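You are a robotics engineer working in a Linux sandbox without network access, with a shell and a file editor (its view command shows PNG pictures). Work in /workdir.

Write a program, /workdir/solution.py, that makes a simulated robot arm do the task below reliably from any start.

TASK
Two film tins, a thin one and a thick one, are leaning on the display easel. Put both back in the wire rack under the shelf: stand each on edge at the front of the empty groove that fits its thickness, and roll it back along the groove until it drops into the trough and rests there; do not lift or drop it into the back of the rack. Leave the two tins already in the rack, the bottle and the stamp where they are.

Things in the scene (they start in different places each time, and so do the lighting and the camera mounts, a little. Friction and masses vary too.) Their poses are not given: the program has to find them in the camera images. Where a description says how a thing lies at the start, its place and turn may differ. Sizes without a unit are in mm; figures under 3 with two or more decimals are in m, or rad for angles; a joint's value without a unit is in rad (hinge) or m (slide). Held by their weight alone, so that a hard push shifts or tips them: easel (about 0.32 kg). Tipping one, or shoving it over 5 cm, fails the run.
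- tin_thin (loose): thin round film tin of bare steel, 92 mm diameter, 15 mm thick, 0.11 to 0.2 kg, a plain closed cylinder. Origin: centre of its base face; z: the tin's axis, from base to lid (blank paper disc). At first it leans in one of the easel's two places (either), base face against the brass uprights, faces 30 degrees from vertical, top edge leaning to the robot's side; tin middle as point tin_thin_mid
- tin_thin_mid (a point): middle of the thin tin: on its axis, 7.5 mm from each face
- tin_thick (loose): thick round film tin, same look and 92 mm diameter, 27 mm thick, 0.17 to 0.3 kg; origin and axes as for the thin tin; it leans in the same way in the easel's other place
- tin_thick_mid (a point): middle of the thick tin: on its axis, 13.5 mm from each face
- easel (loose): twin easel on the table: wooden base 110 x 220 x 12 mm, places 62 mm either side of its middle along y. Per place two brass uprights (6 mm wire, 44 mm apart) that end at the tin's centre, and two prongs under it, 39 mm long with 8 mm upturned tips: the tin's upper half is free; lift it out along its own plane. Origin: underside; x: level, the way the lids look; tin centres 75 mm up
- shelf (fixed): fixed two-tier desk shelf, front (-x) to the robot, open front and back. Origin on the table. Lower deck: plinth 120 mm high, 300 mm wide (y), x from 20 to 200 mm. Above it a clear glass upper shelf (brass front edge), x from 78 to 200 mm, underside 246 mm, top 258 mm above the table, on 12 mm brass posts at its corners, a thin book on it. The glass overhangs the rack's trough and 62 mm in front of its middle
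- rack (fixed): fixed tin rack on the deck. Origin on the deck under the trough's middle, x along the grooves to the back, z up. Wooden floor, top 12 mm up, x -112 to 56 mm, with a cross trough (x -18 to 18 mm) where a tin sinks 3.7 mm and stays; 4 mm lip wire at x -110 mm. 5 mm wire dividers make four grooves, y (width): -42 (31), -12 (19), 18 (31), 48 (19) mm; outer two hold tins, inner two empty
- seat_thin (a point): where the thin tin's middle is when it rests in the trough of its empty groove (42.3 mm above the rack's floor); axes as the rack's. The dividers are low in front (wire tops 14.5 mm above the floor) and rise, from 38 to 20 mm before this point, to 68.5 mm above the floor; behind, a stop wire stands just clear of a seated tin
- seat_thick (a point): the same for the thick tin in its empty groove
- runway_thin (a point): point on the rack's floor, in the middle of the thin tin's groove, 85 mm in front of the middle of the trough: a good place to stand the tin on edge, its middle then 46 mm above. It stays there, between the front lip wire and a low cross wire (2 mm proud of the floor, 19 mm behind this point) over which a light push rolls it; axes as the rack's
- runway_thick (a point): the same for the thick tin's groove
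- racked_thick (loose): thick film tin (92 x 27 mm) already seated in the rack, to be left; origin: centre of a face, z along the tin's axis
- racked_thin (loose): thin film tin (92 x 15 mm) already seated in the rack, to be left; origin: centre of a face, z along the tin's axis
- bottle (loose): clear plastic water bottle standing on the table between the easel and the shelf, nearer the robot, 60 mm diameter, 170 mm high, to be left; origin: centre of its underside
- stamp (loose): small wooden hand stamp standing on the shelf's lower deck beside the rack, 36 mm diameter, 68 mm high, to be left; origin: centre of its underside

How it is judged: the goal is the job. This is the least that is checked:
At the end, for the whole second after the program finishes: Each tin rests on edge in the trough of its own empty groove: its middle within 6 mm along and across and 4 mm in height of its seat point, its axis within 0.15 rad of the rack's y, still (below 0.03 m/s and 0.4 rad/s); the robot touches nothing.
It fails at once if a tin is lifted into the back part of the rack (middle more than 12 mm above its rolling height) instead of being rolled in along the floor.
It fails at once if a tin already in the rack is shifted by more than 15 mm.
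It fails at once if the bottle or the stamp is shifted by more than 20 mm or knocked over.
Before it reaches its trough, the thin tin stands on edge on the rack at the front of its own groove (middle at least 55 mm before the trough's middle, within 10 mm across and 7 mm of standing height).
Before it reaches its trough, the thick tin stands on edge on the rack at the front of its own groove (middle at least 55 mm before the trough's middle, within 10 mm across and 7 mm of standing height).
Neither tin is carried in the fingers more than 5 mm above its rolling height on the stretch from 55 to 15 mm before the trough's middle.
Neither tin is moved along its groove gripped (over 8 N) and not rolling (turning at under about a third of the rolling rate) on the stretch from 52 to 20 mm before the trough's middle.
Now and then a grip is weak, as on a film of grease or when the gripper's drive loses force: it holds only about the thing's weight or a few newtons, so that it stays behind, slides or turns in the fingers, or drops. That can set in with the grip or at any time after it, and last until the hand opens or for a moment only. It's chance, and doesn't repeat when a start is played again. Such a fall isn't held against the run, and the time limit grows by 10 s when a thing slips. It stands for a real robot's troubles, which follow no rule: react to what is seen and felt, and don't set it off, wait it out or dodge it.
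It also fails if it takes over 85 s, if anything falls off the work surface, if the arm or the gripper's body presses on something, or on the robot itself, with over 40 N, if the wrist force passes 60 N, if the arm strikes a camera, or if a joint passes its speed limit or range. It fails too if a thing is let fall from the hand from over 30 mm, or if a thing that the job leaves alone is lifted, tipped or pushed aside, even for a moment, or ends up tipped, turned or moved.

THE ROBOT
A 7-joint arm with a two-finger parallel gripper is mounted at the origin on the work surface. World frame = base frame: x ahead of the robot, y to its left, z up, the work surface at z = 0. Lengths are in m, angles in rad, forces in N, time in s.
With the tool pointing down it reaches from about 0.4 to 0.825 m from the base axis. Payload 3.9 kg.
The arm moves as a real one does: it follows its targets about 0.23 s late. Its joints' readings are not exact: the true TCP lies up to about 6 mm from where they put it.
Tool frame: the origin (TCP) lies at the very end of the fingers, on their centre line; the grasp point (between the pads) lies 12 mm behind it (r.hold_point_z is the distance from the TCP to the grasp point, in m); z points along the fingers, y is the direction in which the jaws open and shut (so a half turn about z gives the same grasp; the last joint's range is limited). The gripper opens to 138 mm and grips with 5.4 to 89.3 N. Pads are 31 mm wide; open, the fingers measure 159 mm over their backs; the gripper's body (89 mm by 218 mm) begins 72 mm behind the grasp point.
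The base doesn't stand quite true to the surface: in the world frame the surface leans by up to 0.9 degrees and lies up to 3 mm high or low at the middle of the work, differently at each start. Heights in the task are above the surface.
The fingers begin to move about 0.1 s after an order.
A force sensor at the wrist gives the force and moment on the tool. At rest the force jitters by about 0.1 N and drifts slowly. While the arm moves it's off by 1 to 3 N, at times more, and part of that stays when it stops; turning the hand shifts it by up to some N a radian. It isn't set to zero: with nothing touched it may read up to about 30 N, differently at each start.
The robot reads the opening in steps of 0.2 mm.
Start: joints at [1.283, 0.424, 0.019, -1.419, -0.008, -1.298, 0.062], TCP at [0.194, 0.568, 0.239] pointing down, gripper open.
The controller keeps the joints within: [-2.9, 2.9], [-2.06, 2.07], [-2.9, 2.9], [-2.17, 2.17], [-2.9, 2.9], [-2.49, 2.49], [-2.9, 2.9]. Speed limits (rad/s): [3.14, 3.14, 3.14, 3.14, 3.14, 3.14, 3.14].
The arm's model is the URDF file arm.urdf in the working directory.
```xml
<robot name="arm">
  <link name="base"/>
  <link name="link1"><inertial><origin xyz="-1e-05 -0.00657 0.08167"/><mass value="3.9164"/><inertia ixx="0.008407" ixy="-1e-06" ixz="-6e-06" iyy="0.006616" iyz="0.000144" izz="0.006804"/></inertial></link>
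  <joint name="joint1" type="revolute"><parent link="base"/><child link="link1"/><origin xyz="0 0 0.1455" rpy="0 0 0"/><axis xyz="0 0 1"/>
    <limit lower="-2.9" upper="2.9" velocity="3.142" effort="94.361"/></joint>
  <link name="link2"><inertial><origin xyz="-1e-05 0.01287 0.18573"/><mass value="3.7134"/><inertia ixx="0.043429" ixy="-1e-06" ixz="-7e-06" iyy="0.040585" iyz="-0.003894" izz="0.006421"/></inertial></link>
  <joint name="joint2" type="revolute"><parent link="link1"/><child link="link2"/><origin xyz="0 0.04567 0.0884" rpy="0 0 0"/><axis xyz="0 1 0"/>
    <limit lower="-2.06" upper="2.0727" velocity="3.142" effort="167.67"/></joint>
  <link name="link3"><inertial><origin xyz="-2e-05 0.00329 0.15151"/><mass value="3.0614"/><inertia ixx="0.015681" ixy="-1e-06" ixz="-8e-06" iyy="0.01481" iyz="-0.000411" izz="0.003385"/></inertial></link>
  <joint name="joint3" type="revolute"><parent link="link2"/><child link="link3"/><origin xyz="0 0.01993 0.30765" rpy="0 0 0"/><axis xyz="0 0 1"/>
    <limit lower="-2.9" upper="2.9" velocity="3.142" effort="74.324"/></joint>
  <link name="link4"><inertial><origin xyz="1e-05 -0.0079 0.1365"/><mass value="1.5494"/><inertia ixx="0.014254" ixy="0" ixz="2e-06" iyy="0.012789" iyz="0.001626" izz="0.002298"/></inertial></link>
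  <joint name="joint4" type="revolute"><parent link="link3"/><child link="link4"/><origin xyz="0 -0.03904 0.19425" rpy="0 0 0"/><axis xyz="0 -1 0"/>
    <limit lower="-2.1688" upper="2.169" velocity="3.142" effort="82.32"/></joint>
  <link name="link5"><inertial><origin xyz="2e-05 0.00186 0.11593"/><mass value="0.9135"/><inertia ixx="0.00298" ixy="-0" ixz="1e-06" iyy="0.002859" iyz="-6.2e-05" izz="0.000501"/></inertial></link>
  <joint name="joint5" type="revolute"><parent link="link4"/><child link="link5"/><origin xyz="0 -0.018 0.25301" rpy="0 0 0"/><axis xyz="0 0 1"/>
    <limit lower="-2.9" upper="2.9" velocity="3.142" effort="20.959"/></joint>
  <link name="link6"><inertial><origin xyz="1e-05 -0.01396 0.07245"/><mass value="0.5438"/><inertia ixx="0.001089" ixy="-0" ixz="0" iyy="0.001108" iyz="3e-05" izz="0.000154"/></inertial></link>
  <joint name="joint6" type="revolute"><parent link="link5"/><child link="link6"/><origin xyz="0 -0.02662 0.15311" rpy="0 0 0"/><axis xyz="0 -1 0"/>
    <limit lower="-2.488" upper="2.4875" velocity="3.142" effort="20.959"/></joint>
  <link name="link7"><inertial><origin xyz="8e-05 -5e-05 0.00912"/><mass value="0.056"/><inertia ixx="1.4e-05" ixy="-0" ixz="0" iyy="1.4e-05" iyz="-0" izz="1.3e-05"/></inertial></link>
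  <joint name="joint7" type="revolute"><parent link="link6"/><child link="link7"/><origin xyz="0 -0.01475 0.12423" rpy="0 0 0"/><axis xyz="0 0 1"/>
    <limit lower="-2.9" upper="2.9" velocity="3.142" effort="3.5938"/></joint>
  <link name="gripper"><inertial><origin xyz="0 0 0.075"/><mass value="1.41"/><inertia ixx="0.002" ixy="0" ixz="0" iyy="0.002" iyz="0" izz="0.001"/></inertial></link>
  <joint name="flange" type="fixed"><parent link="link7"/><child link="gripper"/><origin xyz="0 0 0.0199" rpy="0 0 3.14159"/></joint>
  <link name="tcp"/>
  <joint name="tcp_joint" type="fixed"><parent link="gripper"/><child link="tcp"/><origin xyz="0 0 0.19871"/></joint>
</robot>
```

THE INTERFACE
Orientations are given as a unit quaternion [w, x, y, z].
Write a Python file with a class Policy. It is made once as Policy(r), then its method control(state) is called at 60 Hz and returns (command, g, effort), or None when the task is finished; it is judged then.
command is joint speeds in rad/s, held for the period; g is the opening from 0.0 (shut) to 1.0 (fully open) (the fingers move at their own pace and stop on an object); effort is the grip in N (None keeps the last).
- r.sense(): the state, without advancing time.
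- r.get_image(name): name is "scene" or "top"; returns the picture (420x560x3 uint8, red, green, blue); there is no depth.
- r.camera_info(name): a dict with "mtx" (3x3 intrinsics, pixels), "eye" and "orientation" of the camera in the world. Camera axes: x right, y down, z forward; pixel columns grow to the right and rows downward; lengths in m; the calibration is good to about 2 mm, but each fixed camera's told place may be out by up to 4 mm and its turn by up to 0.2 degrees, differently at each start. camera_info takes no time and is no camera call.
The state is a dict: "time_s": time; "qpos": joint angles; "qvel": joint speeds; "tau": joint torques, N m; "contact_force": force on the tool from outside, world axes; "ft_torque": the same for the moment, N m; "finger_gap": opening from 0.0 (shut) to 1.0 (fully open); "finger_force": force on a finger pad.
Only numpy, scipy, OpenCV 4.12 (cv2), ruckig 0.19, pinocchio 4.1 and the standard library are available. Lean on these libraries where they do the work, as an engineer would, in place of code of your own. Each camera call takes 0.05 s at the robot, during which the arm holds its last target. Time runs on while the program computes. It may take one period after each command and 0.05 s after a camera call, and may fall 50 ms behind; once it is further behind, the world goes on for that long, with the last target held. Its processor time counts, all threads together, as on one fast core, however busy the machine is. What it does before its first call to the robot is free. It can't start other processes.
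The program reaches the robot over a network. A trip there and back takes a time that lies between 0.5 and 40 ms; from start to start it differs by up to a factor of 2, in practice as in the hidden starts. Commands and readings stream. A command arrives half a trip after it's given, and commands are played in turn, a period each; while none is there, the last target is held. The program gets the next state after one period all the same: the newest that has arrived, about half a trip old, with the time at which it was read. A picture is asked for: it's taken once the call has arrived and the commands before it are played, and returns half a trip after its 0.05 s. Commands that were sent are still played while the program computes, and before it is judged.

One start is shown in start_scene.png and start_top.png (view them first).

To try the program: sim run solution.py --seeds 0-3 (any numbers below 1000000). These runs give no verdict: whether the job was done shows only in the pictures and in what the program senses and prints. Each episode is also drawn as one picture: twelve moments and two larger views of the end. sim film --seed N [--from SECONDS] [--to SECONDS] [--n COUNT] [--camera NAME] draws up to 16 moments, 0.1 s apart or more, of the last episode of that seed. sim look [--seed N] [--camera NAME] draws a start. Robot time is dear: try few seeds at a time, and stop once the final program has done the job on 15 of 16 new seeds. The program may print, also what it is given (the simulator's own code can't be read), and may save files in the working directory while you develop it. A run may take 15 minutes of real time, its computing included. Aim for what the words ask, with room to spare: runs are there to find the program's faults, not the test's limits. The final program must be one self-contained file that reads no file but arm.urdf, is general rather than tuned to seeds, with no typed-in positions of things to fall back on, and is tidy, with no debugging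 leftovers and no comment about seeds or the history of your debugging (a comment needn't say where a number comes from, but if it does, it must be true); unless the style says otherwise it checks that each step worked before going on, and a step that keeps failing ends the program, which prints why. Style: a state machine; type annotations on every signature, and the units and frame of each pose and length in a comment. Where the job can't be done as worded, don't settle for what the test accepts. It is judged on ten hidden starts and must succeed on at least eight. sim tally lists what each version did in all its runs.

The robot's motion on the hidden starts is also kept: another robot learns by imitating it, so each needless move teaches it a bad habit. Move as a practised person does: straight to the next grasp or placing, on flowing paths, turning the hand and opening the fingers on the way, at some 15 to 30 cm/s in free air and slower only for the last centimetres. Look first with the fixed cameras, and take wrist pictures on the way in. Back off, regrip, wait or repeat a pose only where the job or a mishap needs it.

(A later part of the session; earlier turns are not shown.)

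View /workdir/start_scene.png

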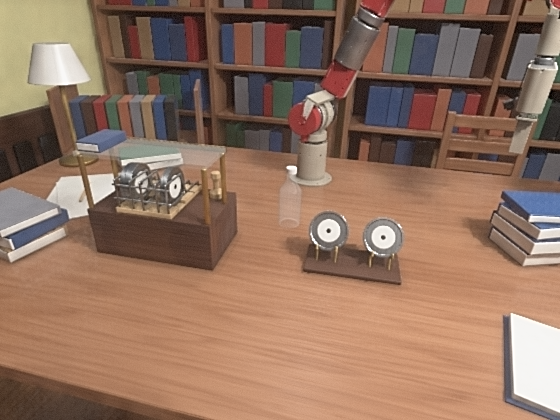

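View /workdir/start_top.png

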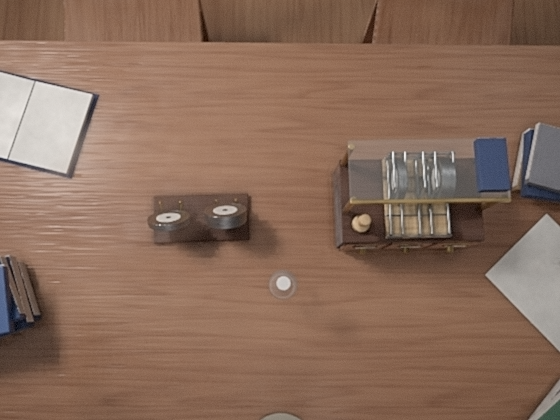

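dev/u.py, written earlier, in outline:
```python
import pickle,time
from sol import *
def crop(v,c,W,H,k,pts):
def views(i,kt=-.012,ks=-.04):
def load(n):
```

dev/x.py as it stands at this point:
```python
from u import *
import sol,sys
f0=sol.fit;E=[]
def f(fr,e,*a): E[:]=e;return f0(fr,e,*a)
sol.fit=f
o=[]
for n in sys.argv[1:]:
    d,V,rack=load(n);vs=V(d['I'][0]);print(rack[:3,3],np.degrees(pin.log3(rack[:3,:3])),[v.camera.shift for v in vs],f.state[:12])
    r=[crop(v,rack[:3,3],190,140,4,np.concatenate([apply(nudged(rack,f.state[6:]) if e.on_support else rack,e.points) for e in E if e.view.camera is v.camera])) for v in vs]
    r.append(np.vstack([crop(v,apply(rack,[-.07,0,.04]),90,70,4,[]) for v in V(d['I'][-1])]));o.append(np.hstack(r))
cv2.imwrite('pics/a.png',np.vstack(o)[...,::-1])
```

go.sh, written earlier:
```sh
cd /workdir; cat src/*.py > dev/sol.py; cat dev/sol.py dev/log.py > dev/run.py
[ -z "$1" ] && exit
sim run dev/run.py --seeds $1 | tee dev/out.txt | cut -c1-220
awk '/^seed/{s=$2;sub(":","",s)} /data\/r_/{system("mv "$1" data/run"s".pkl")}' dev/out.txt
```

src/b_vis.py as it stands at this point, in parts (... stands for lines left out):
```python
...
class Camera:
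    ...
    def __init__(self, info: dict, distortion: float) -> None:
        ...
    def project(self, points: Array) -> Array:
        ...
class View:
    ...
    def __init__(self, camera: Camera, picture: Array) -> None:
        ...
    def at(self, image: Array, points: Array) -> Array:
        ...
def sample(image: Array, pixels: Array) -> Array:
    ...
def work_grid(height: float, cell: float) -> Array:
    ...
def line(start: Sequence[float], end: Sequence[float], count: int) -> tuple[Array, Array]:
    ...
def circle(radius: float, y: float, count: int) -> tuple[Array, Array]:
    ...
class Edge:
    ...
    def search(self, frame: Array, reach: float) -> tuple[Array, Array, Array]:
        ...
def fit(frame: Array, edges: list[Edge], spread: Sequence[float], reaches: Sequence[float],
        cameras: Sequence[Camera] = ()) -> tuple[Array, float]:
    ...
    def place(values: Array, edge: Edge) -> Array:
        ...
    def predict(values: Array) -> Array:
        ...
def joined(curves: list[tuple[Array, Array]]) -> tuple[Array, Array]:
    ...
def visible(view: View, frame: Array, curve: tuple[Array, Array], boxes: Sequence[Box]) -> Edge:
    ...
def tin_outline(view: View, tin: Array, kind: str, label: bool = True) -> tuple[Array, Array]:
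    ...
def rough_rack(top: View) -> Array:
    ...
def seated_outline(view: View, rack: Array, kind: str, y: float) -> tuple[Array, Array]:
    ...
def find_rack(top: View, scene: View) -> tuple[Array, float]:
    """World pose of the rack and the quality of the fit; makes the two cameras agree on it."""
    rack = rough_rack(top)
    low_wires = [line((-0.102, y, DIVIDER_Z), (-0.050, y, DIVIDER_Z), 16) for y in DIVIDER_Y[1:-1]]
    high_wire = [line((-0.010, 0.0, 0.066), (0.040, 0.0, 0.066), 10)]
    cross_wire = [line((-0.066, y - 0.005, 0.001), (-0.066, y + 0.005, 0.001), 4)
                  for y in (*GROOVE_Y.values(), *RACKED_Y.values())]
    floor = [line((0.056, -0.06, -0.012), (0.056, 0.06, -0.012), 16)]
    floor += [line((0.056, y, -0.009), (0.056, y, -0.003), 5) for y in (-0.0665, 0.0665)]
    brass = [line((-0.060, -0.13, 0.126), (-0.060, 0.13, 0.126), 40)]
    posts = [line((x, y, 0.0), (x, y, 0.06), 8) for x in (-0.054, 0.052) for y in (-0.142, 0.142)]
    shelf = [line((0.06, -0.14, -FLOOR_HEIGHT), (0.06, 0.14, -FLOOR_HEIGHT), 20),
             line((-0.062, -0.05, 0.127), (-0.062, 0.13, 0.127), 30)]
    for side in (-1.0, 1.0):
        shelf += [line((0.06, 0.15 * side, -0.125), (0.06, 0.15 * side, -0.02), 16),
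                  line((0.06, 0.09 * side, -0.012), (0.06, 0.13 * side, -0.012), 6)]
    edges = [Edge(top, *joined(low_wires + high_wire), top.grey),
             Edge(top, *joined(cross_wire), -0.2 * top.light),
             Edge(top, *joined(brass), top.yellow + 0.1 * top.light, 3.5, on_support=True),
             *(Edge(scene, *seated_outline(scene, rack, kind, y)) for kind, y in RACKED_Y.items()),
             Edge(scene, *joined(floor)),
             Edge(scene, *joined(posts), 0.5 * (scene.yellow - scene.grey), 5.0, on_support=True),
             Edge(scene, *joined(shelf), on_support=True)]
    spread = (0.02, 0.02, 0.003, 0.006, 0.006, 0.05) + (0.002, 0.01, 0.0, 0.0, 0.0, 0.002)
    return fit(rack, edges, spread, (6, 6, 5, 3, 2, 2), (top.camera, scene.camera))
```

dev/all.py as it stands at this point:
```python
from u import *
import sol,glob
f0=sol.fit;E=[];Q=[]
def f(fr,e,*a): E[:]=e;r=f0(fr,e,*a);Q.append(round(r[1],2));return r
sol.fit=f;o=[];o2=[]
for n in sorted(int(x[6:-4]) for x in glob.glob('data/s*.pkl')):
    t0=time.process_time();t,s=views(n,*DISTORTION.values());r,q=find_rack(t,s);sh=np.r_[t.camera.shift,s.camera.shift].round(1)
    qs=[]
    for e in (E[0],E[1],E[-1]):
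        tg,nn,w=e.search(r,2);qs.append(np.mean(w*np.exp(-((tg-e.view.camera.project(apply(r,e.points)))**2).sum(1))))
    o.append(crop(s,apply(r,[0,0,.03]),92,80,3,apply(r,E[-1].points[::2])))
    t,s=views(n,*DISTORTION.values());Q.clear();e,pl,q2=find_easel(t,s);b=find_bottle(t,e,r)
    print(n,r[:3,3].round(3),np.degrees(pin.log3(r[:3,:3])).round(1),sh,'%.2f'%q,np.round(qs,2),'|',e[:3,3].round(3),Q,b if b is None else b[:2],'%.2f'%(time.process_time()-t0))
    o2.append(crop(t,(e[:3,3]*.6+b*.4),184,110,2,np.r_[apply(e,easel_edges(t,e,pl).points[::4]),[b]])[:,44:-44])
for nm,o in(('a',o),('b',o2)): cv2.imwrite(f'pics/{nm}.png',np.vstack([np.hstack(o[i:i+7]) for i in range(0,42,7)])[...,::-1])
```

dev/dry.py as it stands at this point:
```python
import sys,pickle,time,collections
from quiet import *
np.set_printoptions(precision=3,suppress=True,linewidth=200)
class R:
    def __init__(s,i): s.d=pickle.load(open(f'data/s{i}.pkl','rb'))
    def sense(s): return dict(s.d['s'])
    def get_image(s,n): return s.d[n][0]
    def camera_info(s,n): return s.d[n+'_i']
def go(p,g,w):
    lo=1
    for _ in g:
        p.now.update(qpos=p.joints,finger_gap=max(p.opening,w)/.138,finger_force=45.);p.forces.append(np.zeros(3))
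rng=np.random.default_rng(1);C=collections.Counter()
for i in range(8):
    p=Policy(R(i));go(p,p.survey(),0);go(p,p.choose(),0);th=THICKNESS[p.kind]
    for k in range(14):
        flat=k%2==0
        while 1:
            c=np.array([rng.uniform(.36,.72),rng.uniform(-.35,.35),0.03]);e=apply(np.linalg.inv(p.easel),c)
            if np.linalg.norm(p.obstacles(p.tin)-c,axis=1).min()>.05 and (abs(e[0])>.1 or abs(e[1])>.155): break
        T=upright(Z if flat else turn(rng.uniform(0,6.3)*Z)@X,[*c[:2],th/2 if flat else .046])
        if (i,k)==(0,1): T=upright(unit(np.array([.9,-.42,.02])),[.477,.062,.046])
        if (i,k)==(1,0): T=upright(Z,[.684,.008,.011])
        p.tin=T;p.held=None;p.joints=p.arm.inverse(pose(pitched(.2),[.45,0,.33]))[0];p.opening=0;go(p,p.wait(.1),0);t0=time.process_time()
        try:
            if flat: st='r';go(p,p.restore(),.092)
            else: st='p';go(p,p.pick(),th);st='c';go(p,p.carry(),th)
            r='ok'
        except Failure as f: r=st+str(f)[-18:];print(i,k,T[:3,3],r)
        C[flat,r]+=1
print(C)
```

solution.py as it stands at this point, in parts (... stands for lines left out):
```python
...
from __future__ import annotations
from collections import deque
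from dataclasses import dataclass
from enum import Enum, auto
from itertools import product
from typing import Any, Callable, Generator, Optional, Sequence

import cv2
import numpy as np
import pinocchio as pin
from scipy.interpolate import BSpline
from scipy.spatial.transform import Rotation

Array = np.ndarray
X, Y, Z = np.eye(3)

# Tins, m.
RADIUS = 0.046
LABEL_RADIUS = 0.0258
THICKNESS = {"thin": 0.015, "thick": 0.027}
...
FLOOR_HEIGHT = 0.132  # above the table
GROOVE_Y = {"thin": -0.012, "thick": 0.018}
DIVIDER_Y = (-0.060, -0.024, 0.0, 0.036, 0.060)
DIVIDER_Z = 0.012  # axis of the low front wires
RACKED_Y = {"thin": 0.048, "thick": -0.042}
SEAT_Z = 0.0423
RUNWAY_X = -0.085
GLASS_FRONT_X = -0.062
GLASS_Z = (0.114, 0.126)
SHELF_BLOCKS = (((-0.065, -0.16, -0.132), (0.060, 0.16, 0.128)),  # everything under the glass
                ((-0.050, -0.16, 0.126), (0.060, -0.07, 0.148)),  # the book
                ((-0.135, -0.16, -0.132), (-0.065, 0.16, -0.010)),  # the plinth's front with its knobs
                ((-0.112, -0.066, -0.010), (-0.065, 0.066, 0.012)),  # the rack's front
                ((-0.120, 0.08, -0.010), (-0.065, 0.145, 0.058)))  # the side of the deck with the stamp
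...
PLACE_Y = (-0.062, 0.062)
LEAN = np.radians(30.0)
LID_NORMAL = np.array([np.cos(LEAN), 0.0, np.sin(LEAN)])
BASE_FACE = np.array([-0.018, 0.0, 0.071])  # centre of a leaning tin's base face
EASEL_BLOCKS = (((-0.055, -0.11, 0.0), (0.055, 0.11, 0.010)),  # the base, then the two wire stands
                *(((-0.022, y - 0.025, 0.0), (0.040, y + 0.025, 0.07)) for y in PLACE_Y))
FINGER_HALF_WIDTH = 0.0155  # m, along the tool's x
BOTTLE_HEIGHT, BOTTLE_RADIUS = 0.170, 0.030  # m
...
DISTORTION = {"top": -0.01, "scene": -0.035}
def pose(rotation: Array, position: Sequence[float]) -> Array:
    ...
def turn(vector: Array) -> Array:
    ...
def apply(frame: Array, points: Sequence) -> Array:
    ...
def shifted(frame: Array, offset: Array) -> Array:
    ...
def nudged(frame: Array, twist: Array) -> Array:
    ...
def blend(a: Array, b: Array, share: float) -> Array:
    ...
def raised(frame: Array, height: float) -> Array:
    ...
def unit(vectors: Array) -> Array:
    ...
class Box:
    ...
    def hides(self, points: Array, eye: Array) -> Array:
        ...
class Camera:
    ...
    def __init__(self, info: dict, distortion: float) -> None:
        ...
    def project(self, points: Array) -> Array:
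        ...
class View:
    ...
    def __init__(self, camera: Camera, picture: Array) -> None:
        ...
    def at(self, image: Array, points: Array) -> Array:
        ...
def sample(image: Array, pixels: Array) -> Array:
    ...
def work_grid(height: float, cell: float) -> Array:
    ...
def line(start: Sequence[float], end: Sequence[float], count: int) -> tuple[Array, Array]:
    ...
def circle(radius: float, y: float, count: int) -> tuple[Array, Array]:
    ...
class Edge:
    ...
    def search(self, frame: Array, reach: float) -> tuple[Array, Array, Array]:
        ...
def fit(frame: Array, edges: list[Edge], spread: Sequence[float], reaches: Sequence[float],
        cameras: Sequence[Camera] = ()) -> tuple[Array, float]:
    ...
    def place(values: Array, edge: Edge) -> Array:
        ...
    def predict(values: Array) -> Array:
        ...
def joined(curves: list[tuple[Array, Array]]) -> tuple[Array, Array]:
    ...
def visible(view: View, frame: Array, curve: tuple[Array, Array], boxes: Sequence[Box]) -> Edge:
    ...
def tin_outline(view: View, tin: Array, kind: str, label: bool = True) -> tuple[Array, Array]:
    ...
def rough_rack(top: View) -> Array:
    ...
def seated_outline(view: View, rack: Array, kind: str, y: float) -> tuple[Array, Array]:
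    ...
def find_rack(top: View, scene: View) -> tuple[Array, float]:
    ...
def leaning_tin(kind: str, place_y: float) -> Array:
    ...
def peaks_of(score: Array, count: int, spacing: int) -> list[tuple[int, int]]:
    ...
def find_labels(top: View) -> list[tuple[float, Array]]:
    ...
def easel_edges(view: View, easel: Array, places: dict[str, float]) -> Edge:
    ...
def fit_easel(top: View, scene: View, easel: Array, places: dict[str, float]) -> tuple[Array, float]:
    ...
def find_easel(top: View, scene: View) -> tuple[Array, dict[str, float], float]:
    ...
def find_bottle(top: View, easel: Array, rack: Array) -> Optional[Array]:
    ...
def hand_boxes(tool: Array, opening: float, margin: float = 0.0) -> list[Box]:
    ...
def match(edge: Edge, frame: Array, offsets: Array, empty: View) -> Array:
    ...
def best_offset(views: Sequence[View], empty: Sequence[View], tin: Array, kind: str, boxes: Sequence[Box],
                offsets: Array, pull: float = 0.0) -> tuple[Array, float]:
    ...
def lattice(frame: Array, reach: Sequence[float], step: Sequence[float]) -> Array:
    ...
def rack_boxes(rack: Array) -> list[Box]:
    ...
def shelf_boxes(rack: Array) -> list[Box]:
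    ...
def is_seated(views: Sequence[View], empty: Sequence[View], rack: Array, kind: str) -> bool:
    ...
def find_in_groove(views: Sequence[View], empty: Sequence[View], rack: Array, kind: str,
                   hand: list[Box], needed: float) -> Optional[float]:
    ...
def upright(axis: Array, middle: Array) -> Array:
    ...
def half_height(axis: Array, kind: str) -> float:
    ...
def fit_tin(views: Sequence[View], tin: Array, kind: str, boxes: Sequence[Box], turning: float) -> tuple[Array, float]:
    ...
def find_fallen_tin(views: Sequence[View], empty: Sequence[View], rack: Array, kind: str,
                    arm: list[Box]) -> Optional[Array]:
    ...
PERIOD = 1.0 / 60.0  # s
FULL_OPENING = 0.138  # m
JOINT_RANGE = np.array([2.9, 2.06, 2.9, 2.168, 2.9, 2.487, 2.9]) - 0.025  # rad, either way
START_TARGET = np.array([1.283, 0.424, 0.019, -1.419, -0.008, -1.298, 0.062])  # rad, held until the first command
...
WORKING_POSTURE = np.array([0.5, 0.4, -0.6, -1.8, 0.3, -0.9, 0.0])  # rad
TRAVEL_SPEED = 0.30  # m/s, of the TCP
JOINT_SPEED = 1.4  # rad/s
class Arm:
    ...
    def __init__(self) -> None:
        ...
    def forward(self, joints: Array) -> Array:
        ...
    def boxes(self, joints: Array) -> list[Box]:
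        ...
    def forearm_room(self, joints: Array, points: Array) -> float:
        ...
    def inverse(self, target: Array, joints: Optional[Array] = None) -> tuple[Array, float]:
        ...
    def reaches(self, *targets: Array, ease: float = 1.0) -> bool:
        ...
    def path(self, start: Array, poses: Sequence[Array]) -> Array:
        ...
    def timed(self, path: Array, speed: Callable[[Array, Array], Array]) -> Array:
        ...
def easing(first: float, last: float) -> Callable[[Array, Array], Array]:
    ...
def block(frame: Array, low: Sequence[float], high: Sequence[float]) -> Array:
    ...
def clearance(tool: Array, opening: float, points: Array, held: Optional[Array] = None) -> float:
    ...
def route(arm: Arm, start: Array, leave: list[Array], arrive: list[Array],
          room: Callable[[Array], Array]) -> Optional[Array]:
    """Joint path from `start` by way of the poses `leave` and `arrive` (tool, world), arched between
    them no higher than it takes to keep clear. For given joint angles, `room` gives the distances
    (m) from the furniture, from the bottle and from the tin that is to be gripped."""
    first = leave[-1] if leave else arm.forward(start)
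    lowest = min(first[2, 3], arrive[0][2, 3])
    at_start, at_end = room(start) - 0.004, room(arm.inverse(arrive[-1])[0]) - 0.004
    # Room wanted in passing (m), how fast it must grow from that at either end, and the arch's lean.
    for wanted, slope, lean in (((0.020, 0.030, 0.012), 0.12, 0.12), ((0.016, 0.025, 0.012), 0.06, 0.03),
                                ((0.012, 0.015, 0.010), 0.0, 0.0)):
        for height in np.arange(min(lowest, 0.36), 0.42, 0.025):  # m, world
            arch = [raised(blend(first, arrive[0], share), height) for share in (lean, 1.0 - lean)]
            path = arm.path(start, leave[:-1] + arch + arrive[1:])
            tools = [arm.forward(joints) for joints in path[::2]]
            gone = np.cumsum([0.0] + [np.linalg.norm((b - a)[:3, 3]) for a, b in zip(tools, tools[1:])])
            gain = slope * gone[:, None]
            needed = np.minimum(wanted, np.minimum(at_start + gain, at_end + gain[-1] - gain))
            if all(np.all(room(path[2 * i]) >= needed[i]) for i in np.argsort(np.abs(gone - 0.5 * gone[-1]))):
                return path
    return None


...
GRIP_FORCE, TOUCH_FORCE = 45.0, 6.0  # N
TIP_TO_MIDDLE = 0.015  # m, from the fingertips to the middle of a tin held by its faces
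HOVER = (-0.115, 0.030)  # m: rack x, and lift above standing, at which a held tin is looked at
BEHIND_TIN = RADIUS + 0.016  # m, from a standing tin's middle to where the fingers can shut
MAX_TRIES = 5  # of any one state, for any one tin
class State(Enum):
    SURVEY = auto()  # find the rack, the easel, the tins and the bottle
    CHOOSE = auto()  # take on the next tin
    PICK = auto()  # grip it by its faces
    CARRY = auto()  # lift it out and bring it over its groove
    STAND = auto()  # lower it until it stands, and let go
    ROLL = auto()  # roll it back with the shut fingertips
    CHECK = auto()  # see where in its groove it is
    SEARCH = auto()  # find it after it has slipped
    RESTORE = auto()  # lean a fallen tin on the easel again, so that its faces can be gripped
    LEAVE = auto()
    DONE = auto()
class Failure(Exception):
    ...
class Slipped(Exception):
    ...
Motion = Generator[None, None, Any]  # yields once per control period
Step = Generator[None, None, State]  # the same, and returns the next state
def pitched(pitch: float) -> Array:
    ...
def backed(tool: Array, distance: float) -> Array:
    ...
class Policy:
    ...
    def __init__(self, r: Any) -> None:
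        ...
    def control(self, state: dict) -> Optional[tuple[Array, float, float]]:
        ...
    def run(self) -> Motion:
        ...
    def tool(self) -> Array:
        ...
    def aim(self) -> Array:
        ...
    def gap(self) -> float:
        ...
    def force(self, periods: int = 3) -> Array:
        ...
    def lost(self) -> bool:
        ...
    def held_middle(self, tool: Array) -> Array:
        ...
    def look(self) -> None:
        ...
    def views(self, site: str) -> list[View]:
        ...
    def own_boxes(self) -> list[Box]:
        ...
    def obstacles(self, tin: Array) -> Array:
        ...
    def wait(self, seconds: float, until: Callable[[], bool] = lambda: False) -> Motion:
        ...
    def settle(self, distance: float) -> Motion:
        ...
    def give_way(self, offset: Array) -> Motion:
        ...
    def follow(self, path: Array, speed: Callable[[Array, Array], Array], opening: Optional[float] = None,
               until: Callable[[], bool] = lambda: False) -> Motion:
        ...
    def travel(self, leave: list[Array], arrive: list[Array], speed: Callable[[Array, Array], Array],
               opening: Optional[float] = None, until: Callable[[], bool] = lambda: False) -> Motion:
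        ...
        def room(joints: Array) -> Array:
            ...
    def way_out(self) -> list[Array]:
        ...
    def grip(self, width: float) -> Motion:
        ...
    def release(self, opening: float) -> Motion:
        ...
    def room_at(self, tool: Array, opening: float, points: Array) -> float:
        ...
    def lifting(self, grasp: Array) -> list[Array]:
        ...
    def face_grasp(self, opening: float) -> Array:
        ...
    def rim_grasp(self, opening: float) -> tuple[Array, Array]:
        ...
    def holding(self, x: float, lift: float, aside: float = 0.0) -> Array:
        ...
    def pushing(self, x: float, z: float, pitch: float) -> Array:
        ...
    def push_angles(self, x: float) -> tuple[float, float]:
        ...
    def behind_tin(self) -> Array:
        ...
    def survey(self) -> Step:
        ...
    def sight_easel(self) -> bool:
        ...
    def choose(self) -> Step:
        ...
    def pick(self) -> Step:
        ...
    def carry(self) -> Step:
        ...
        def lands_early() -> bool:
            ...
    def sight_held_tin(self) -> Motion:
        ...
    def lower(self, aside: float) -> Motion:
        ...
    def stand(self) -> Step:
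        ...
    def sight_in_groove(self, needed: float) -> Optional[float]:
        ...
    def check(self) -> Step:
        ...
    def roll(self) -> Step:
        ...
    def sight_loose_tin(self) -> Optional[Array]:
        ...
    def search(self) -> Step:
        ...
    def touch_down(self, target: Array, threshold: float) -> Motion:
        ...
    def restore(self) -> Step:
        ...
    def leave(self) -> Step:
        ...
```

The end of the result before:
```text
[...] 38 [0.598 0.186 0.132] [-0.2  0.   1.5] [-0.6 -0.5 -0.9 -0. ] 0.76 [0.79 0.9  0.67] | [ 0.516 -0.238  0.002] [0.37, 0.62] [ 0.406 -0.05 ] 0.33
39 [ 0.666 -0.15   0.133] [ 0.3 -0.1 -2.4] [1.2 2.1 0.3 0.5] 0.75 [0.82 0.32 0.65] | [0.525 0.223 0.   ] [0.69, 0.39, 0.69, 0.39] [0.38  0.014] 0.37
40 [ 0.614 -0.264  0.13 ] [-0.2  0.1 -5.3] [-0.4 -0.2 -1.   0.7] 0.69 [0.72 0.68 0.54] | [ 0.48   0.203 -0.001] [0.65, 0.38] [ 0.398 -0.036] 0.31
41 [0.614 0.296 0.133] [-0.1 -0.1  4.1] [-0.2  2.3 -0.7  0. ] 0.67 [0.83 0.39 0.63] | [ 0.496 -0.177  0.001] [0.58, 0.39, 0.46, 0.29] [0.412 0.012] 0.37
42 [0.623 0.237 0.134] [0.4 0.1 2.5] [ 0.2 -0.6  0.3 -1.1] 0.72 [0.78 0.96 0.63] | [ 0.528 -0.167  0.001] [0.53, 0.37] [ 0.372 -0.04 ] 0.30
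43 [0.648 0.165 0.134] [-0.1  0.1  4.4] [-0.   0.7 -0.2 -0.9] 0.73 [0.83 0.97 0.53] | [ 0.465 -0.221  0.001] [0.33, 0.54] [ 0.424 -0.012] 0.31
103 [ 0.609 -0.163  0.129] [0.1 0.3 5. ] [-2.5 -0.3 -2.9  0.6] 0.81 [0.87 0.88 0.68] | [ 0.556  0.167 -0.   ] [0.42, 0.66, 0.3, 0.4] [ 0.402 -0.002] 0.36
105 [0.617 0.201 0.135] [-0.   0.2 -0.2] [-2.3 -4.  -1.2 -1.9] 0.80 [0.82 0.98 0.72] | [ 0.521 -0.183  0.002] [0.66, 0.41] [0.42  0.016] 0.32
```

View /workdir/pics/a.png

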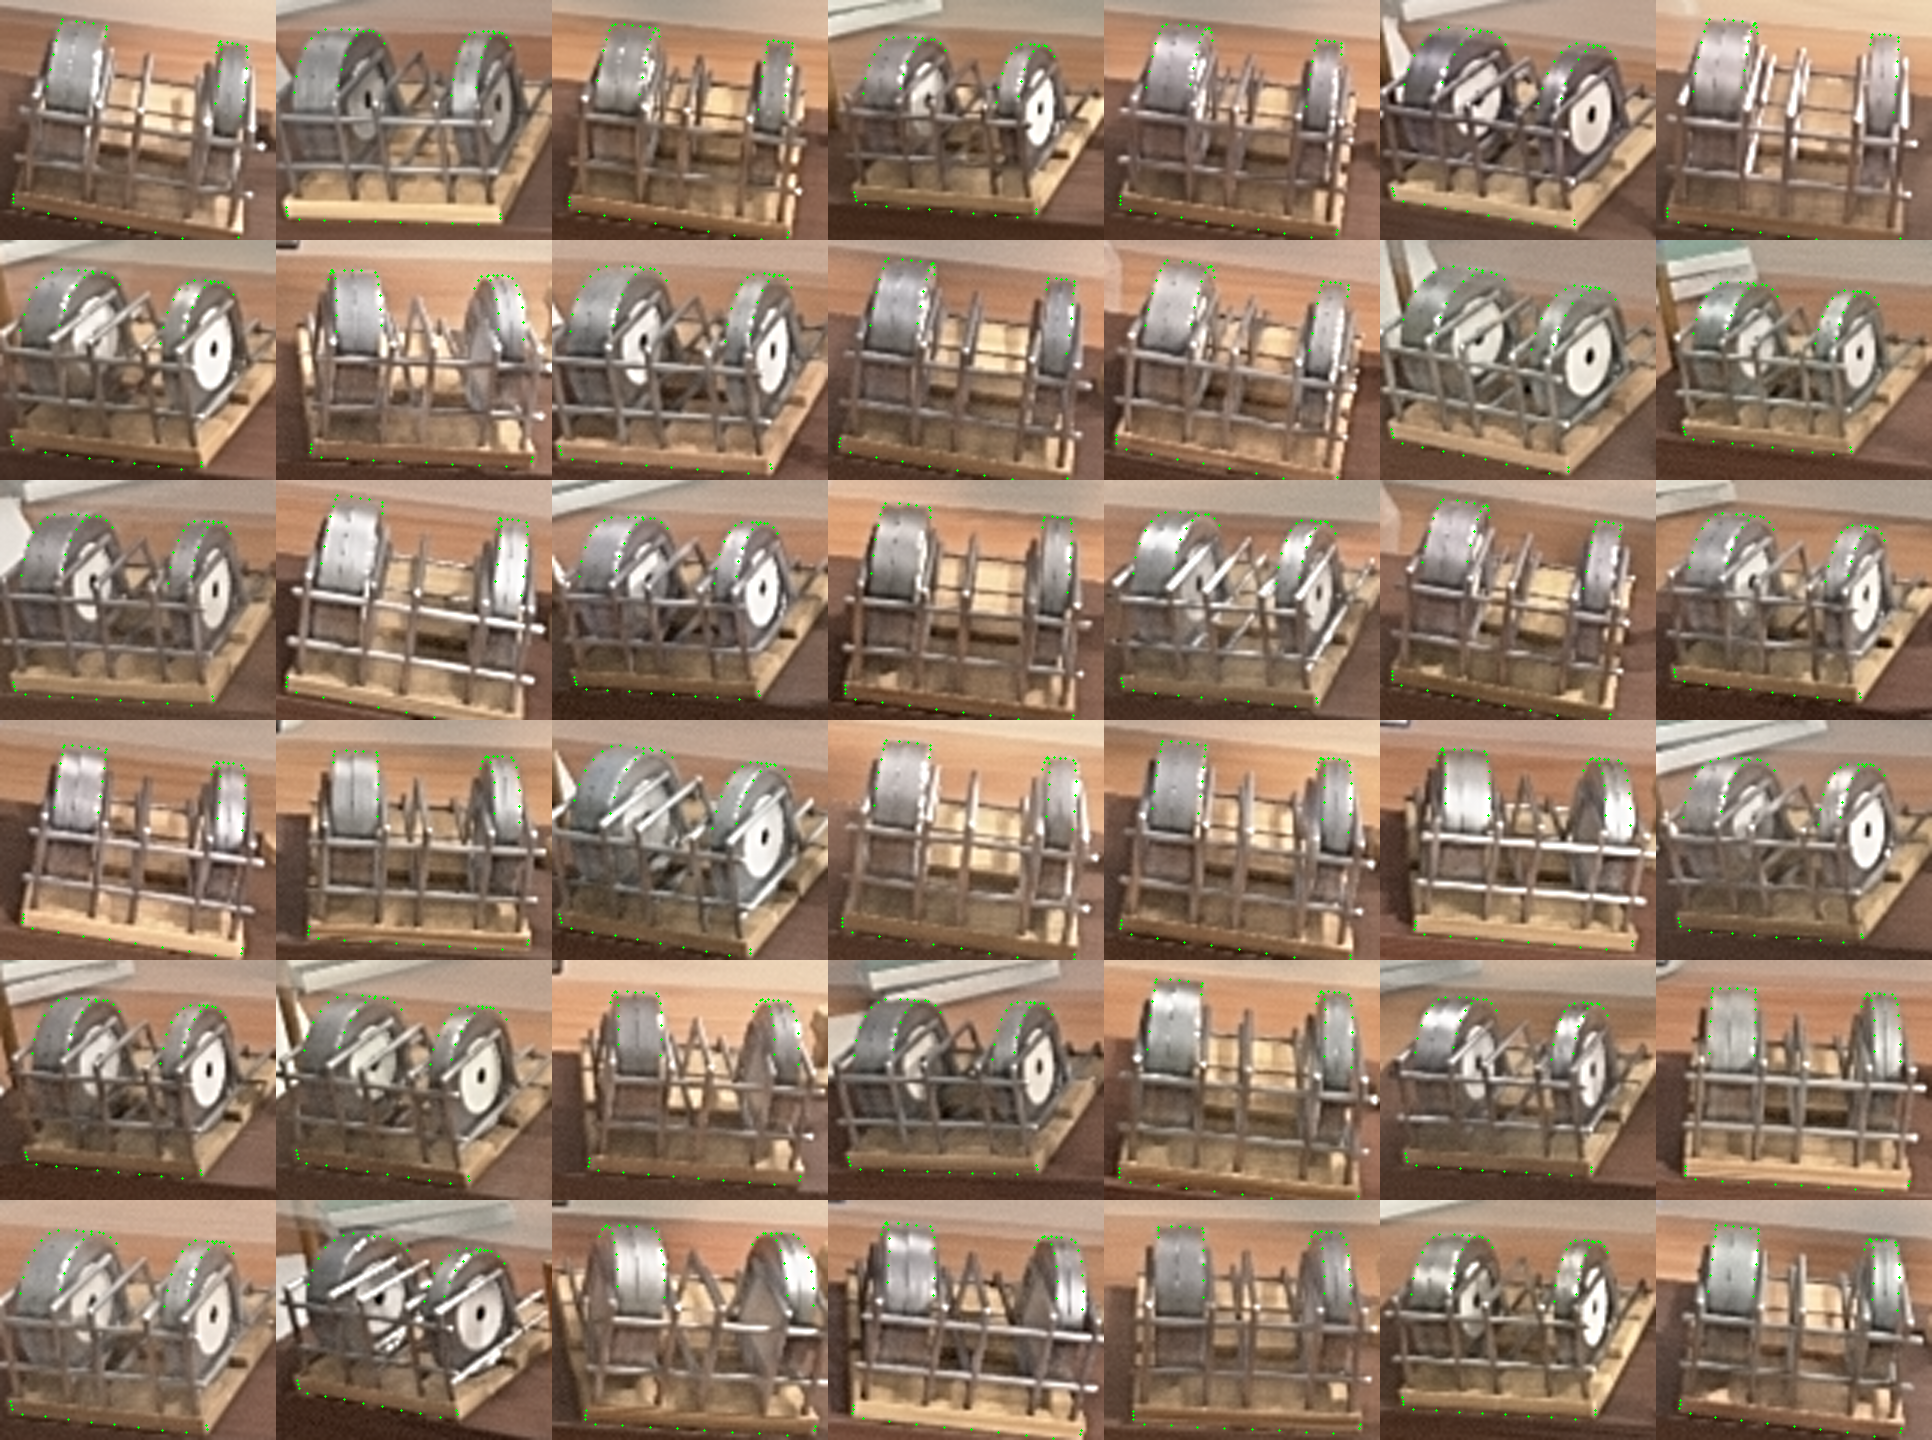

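```bash
cd /workdir; python3 - <<'E'
s=open('src/b_vis.py').read()
s=s.replace("+ (0.0,) * 6, (4, 3, 2))","+ (0.005,) + (0.0,) * 5, (5, 4, 3, 2))").replace("(0.002, 0.01, 0.0, 0.0, 0.0, 0.002)","(0.005, 0.01, 0.0, 0.0, 0.0, 0.002)").replace("spread, (3, 3, 2, 2)","spread, (4, 3, 2, 2)")
s=s.replace("    floor = [line(","    lip = [line((-0.110, -0.055, 0.004), (-0.110, 0.055, 0.004), 12)]\n    floor = [line(",1).replace("low_wires + high_wire)","low_wires + high_wire + lip)")
open('src/b_vis.py','w').write(s)
E
sh dev/go.sh; cat > dev/x.py <<'E'
from u import *
import sol,glob
f0=sol.fit;E=[]
def f(fr,e,*a): E[:]=e;return f0(fr,e,*a)
sol.fit=f;R=[]
for n in sorted(int(x[6:-4]) for x in glob.glob('data/s*.pkl')):
    t,s=views(n,*DISTORTION.values());r,q=find_rack(t,s);qs=[]
    for e in (E[1],E[-1],E[0]):
        tg,nn,w=e.search(r,2);d=tg-e.view.camera.project(apply(r,e.points));qs.append(np.mean(w*np.exp(-(d**2).sum(1))))
    R.append([n,q,*qs,np.median(d[-12:,1]),*f.state[6:7]*1e3])
R=np.array(R);print(np.percentile(R,[0,10,50,90,100],axis=0).round(2));print(R[R[:,1:5].min(1)<.58].round(2))
E
python3 dev/x.py; grep -v '#DBG' dev/sol.py | sed 's/^                return path/                LOG.append((wanted[0],max(t[2,3] for t in tools),path));return path/; s/^Array = np.ndarray/&;LOG=[]/' > dev/quiet.py
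sed "/^rng=/,\$d; s/return dict(s.d\['s'\])/return dict(qpos=START_TARGET,finger_gap=1.,finger_force=0.)/" dev/dry.py > dev/dry3.py; cat >> dev/dry3.py <<'E'
import glob
for n in sorted(int(x[6:-4]) for x in glob.glob('data/s*.pkl')):
    p=Policy(R(n));go(p,p.survey(),0);o=[]
    try:
        for k in range(2):
            p.kind='';go(p,p.choose(),0);th=THICKNESS[p.kind];go(p,p.pick(),th);o.append(round(np.degrees(np.arccos(min(1,-p.held[2,2])))));go(p,p.carry(),th);o.append(round(np.degrees(p.pitch)))
            p.held=None;p.opening=0;p.joints=p.arm.inverse(p.pushing(-.048,.075,.65))[0];go(p,p.wait(.1),0)
    except Failure as f: print('FAIL',f)
    print(n,o,[l[0] for l in LOG],round(np.degrees(p.push_angles(-.09)[1])),p.arm.reaches(p.pushing(-.048,.075,.65),ease=.3),end=' | ');LOG.clear()
E
OMP_NUM_THREADS=1 python3 dev/dry3.py
```

View /workdir/pics/b.png

```text
[[  0.     0.65   0.14   0.53   0.5   -0.33  -1.24]
 [  4.1    0.69   0.34   0.56   0.72   0.06  -0.47]
 [ 24.5    0.73   0.76   0.63   0.8    0.47   1.74]
 [ 40.9    0.77   0.92   0.73   0.85   0.96   2.68]
 [105.     0.8    1.     0.78   0.89   1.14   4.1 ]]
[[ 5.    0.69  0.5   0.65  0.8   0.5   2.05]
 [ 6.    0.76  0.14  0.72  0.74  0.46  2.07]
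 [ 8.    0.75  0.57  0.64  0.84  0.33  1.75]
 [13.    0.74  0.46  0.59  0.86 -0.05  2.25]
 [14.    0.69  0.37  0.56  0.79  0.61  0.64]
 [15.    0.75  0.48  0.57  0.87 -0.33  3.24]
 [20.    0.75  0.77  0.56  0.77  0.82 -0.65]
 [22.    0.71  0.31  0.62  0.77  0.29  2.7 ]
 [25.    0.73  0.46  0.64  0.83  0.05  3.33]
 [27.    0.73  0.65  0.57  0.76  0.86  1.52]
 [28.    0.72  0.29  0.64  0.83  0.1   0.73]
 [29.    0.74  0.55  0.63  0.8   0.23  1.68]
 [30.    0.77  0.45  0.78  0.85 -0.27  1.85]
 [31.    0.73  0.79  0.53  0.8   0.34 -0.63]
 [37.    0.65  0.97  0.59  0.5   1.14  1.75]
 [39.    0.75  0.34  0.65  0.84 -0.18  1.8 ]
 [40.    0.68  0.6   0.53  0.72  0.63  4.1 ]
 [41.    0.67  0.34  0.64  0.83  0.34  0.72]
 [43.    0.74  0.94  0.54  0.8   0.42  1.24]]
0 [0, 38, 10, 38] [0.02, 0.02, 0.02, 0.02] 30 True | 1 [0, 38, 0, 38] [0.02, 0.02, 0.02, 0.02] 30 True | 2 [0, 34, 35, 36] [0.02, 0.02, 0.02, 0.02] 27 True | 3 [0, 38, 10, 38] [0.02, 0.02, 0.016, 0.02] 24 True | 4 [0, 34, 0, 36] [0.02, 0.02, 0.02, 0.02] 27 True | 5 [0, 38, 0, 38] [0.02, 0.02, 0.016, 0.02] 30 True | 6 [0, 34, 20, 34] [0.02, 0.02, 0.02, 0.02] 30 True | 7 [0, 38, 0, 38] [0.02, 0.02, 0.02, 0.02] 27 True | 8 [0, 34, 25, 34] [0.02, 0.02, 0.02, 0.016] 24 True | 9 [0, 38, 0, 38] [0.02, 0.02, 0.02, 0.02] 30 True | 10 [0, 36, 0, 38] [0.02, 0.02, 0.02, 0.02] 30 True | 11 [5, 34, 25, 36] [0.02, 0.02, 0.02, 0.02] 27 True | 12 [0, 38, 15, 38] [0.02, 0.02, 0.02, 0.02] 30 True | 13 [0, 34, 0, 30] [0.02, 0.02, 0.016, 0.02] 18 True | 14 [15, 38, 40, 38] [0.02, 0.02, 0.02, 0.02] 30 True | 15 [0, 38, 15, 38] [0.02, 0.02, 0.02, 0.02] 30 True | 20 [10, 38, 35, 38] [0.02, 0.02, 0.02, 0.02] 30 True | 21 [10, 38, 30, 38] [0.02, 0.02, 0.02, 0.02] 30 True | 22 [20, 38, 45, 38] [0.02, 0.02, 0.02, 0.02] 30 True | 23 [15, 32, 30, 34] [0.02, 0.02, 0.02, 0.02] 24 True | 24 [0, 36, 15, 32] [0.02, 0.02, 0.02, 0.02] 21 True | 25 [0, 36, 5, 32] [0.02, 0.02, 0.02, 0.02] 24 True | 26 [0, 30, 10, 32] [0.02, 0.02, 0.02, 0.02] 21 True | 27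 [0, 38, 5, 38] [0.02, 0.02, 0.016, 0.02] 30 True | 28 [0, 38, 0, 38] [0.02, 0.02, 0.02, 0.02] 30 True | 29 [0, 36, 0, 38] [0.02, 0.02, 0.02, 0.02] 30 True | 30 [0, 34, 10, 32] [0.02, 0.02, 0.02, 0.02] 21 True | 31 [0, 38, 10, 38] [0.02, 0.02, 0.02, 0.02] 30 True | 32 [0, 38, 0, 38] [0.02, 0.02, 0.016, 0.02] 27 True | 33 [0, 38, 0, 38] [0.02, 0.02, 0.016, 0.02] 30 True | 34 [0, 34, 10, 30] [0.02, 0.02, 0.02, 0.016] 21 True | 35 [0, 38, 30, 38] [0.02, 0.02, 0.02, 0.02] 30 True | 36 [0, 36, 5, 36] [0.02, 0.02, 0.02, 0.02] 30 True | 37 [0, 38, 0, 38] [0.02, 0.02, 0.016, 0.02] 24 True | 38 [0, 30, 0, 28] [0.02, 0.02, 0.02, 0.02] 18 False | 39 [0, 38, 5, 38] [0.02, 0.02, 0.02, 0.02] 30 True | 40 [0, 38, 20, 38] [0.02, 0.02, 0.02, 0.02] 30 True | 41 [0, 36, 10, 38] [0.02, 0.02, 0.02, 0.02] 30 True | 42 [0, 34, 15, 36] [0.02, 0.02, 0.02, 0.02] 27 True | 43 [5, 32, 25, 32] [0.02, 0.02, 0.02, 0.02] 24 True | 103 [0, 38, 0, 38] [0.02, 0.02, 0.016, 0.016] 27 True | 105 [0, 32, 5, 34] [0.02, 0.02, 0.02, 0.02] 24 True |
```

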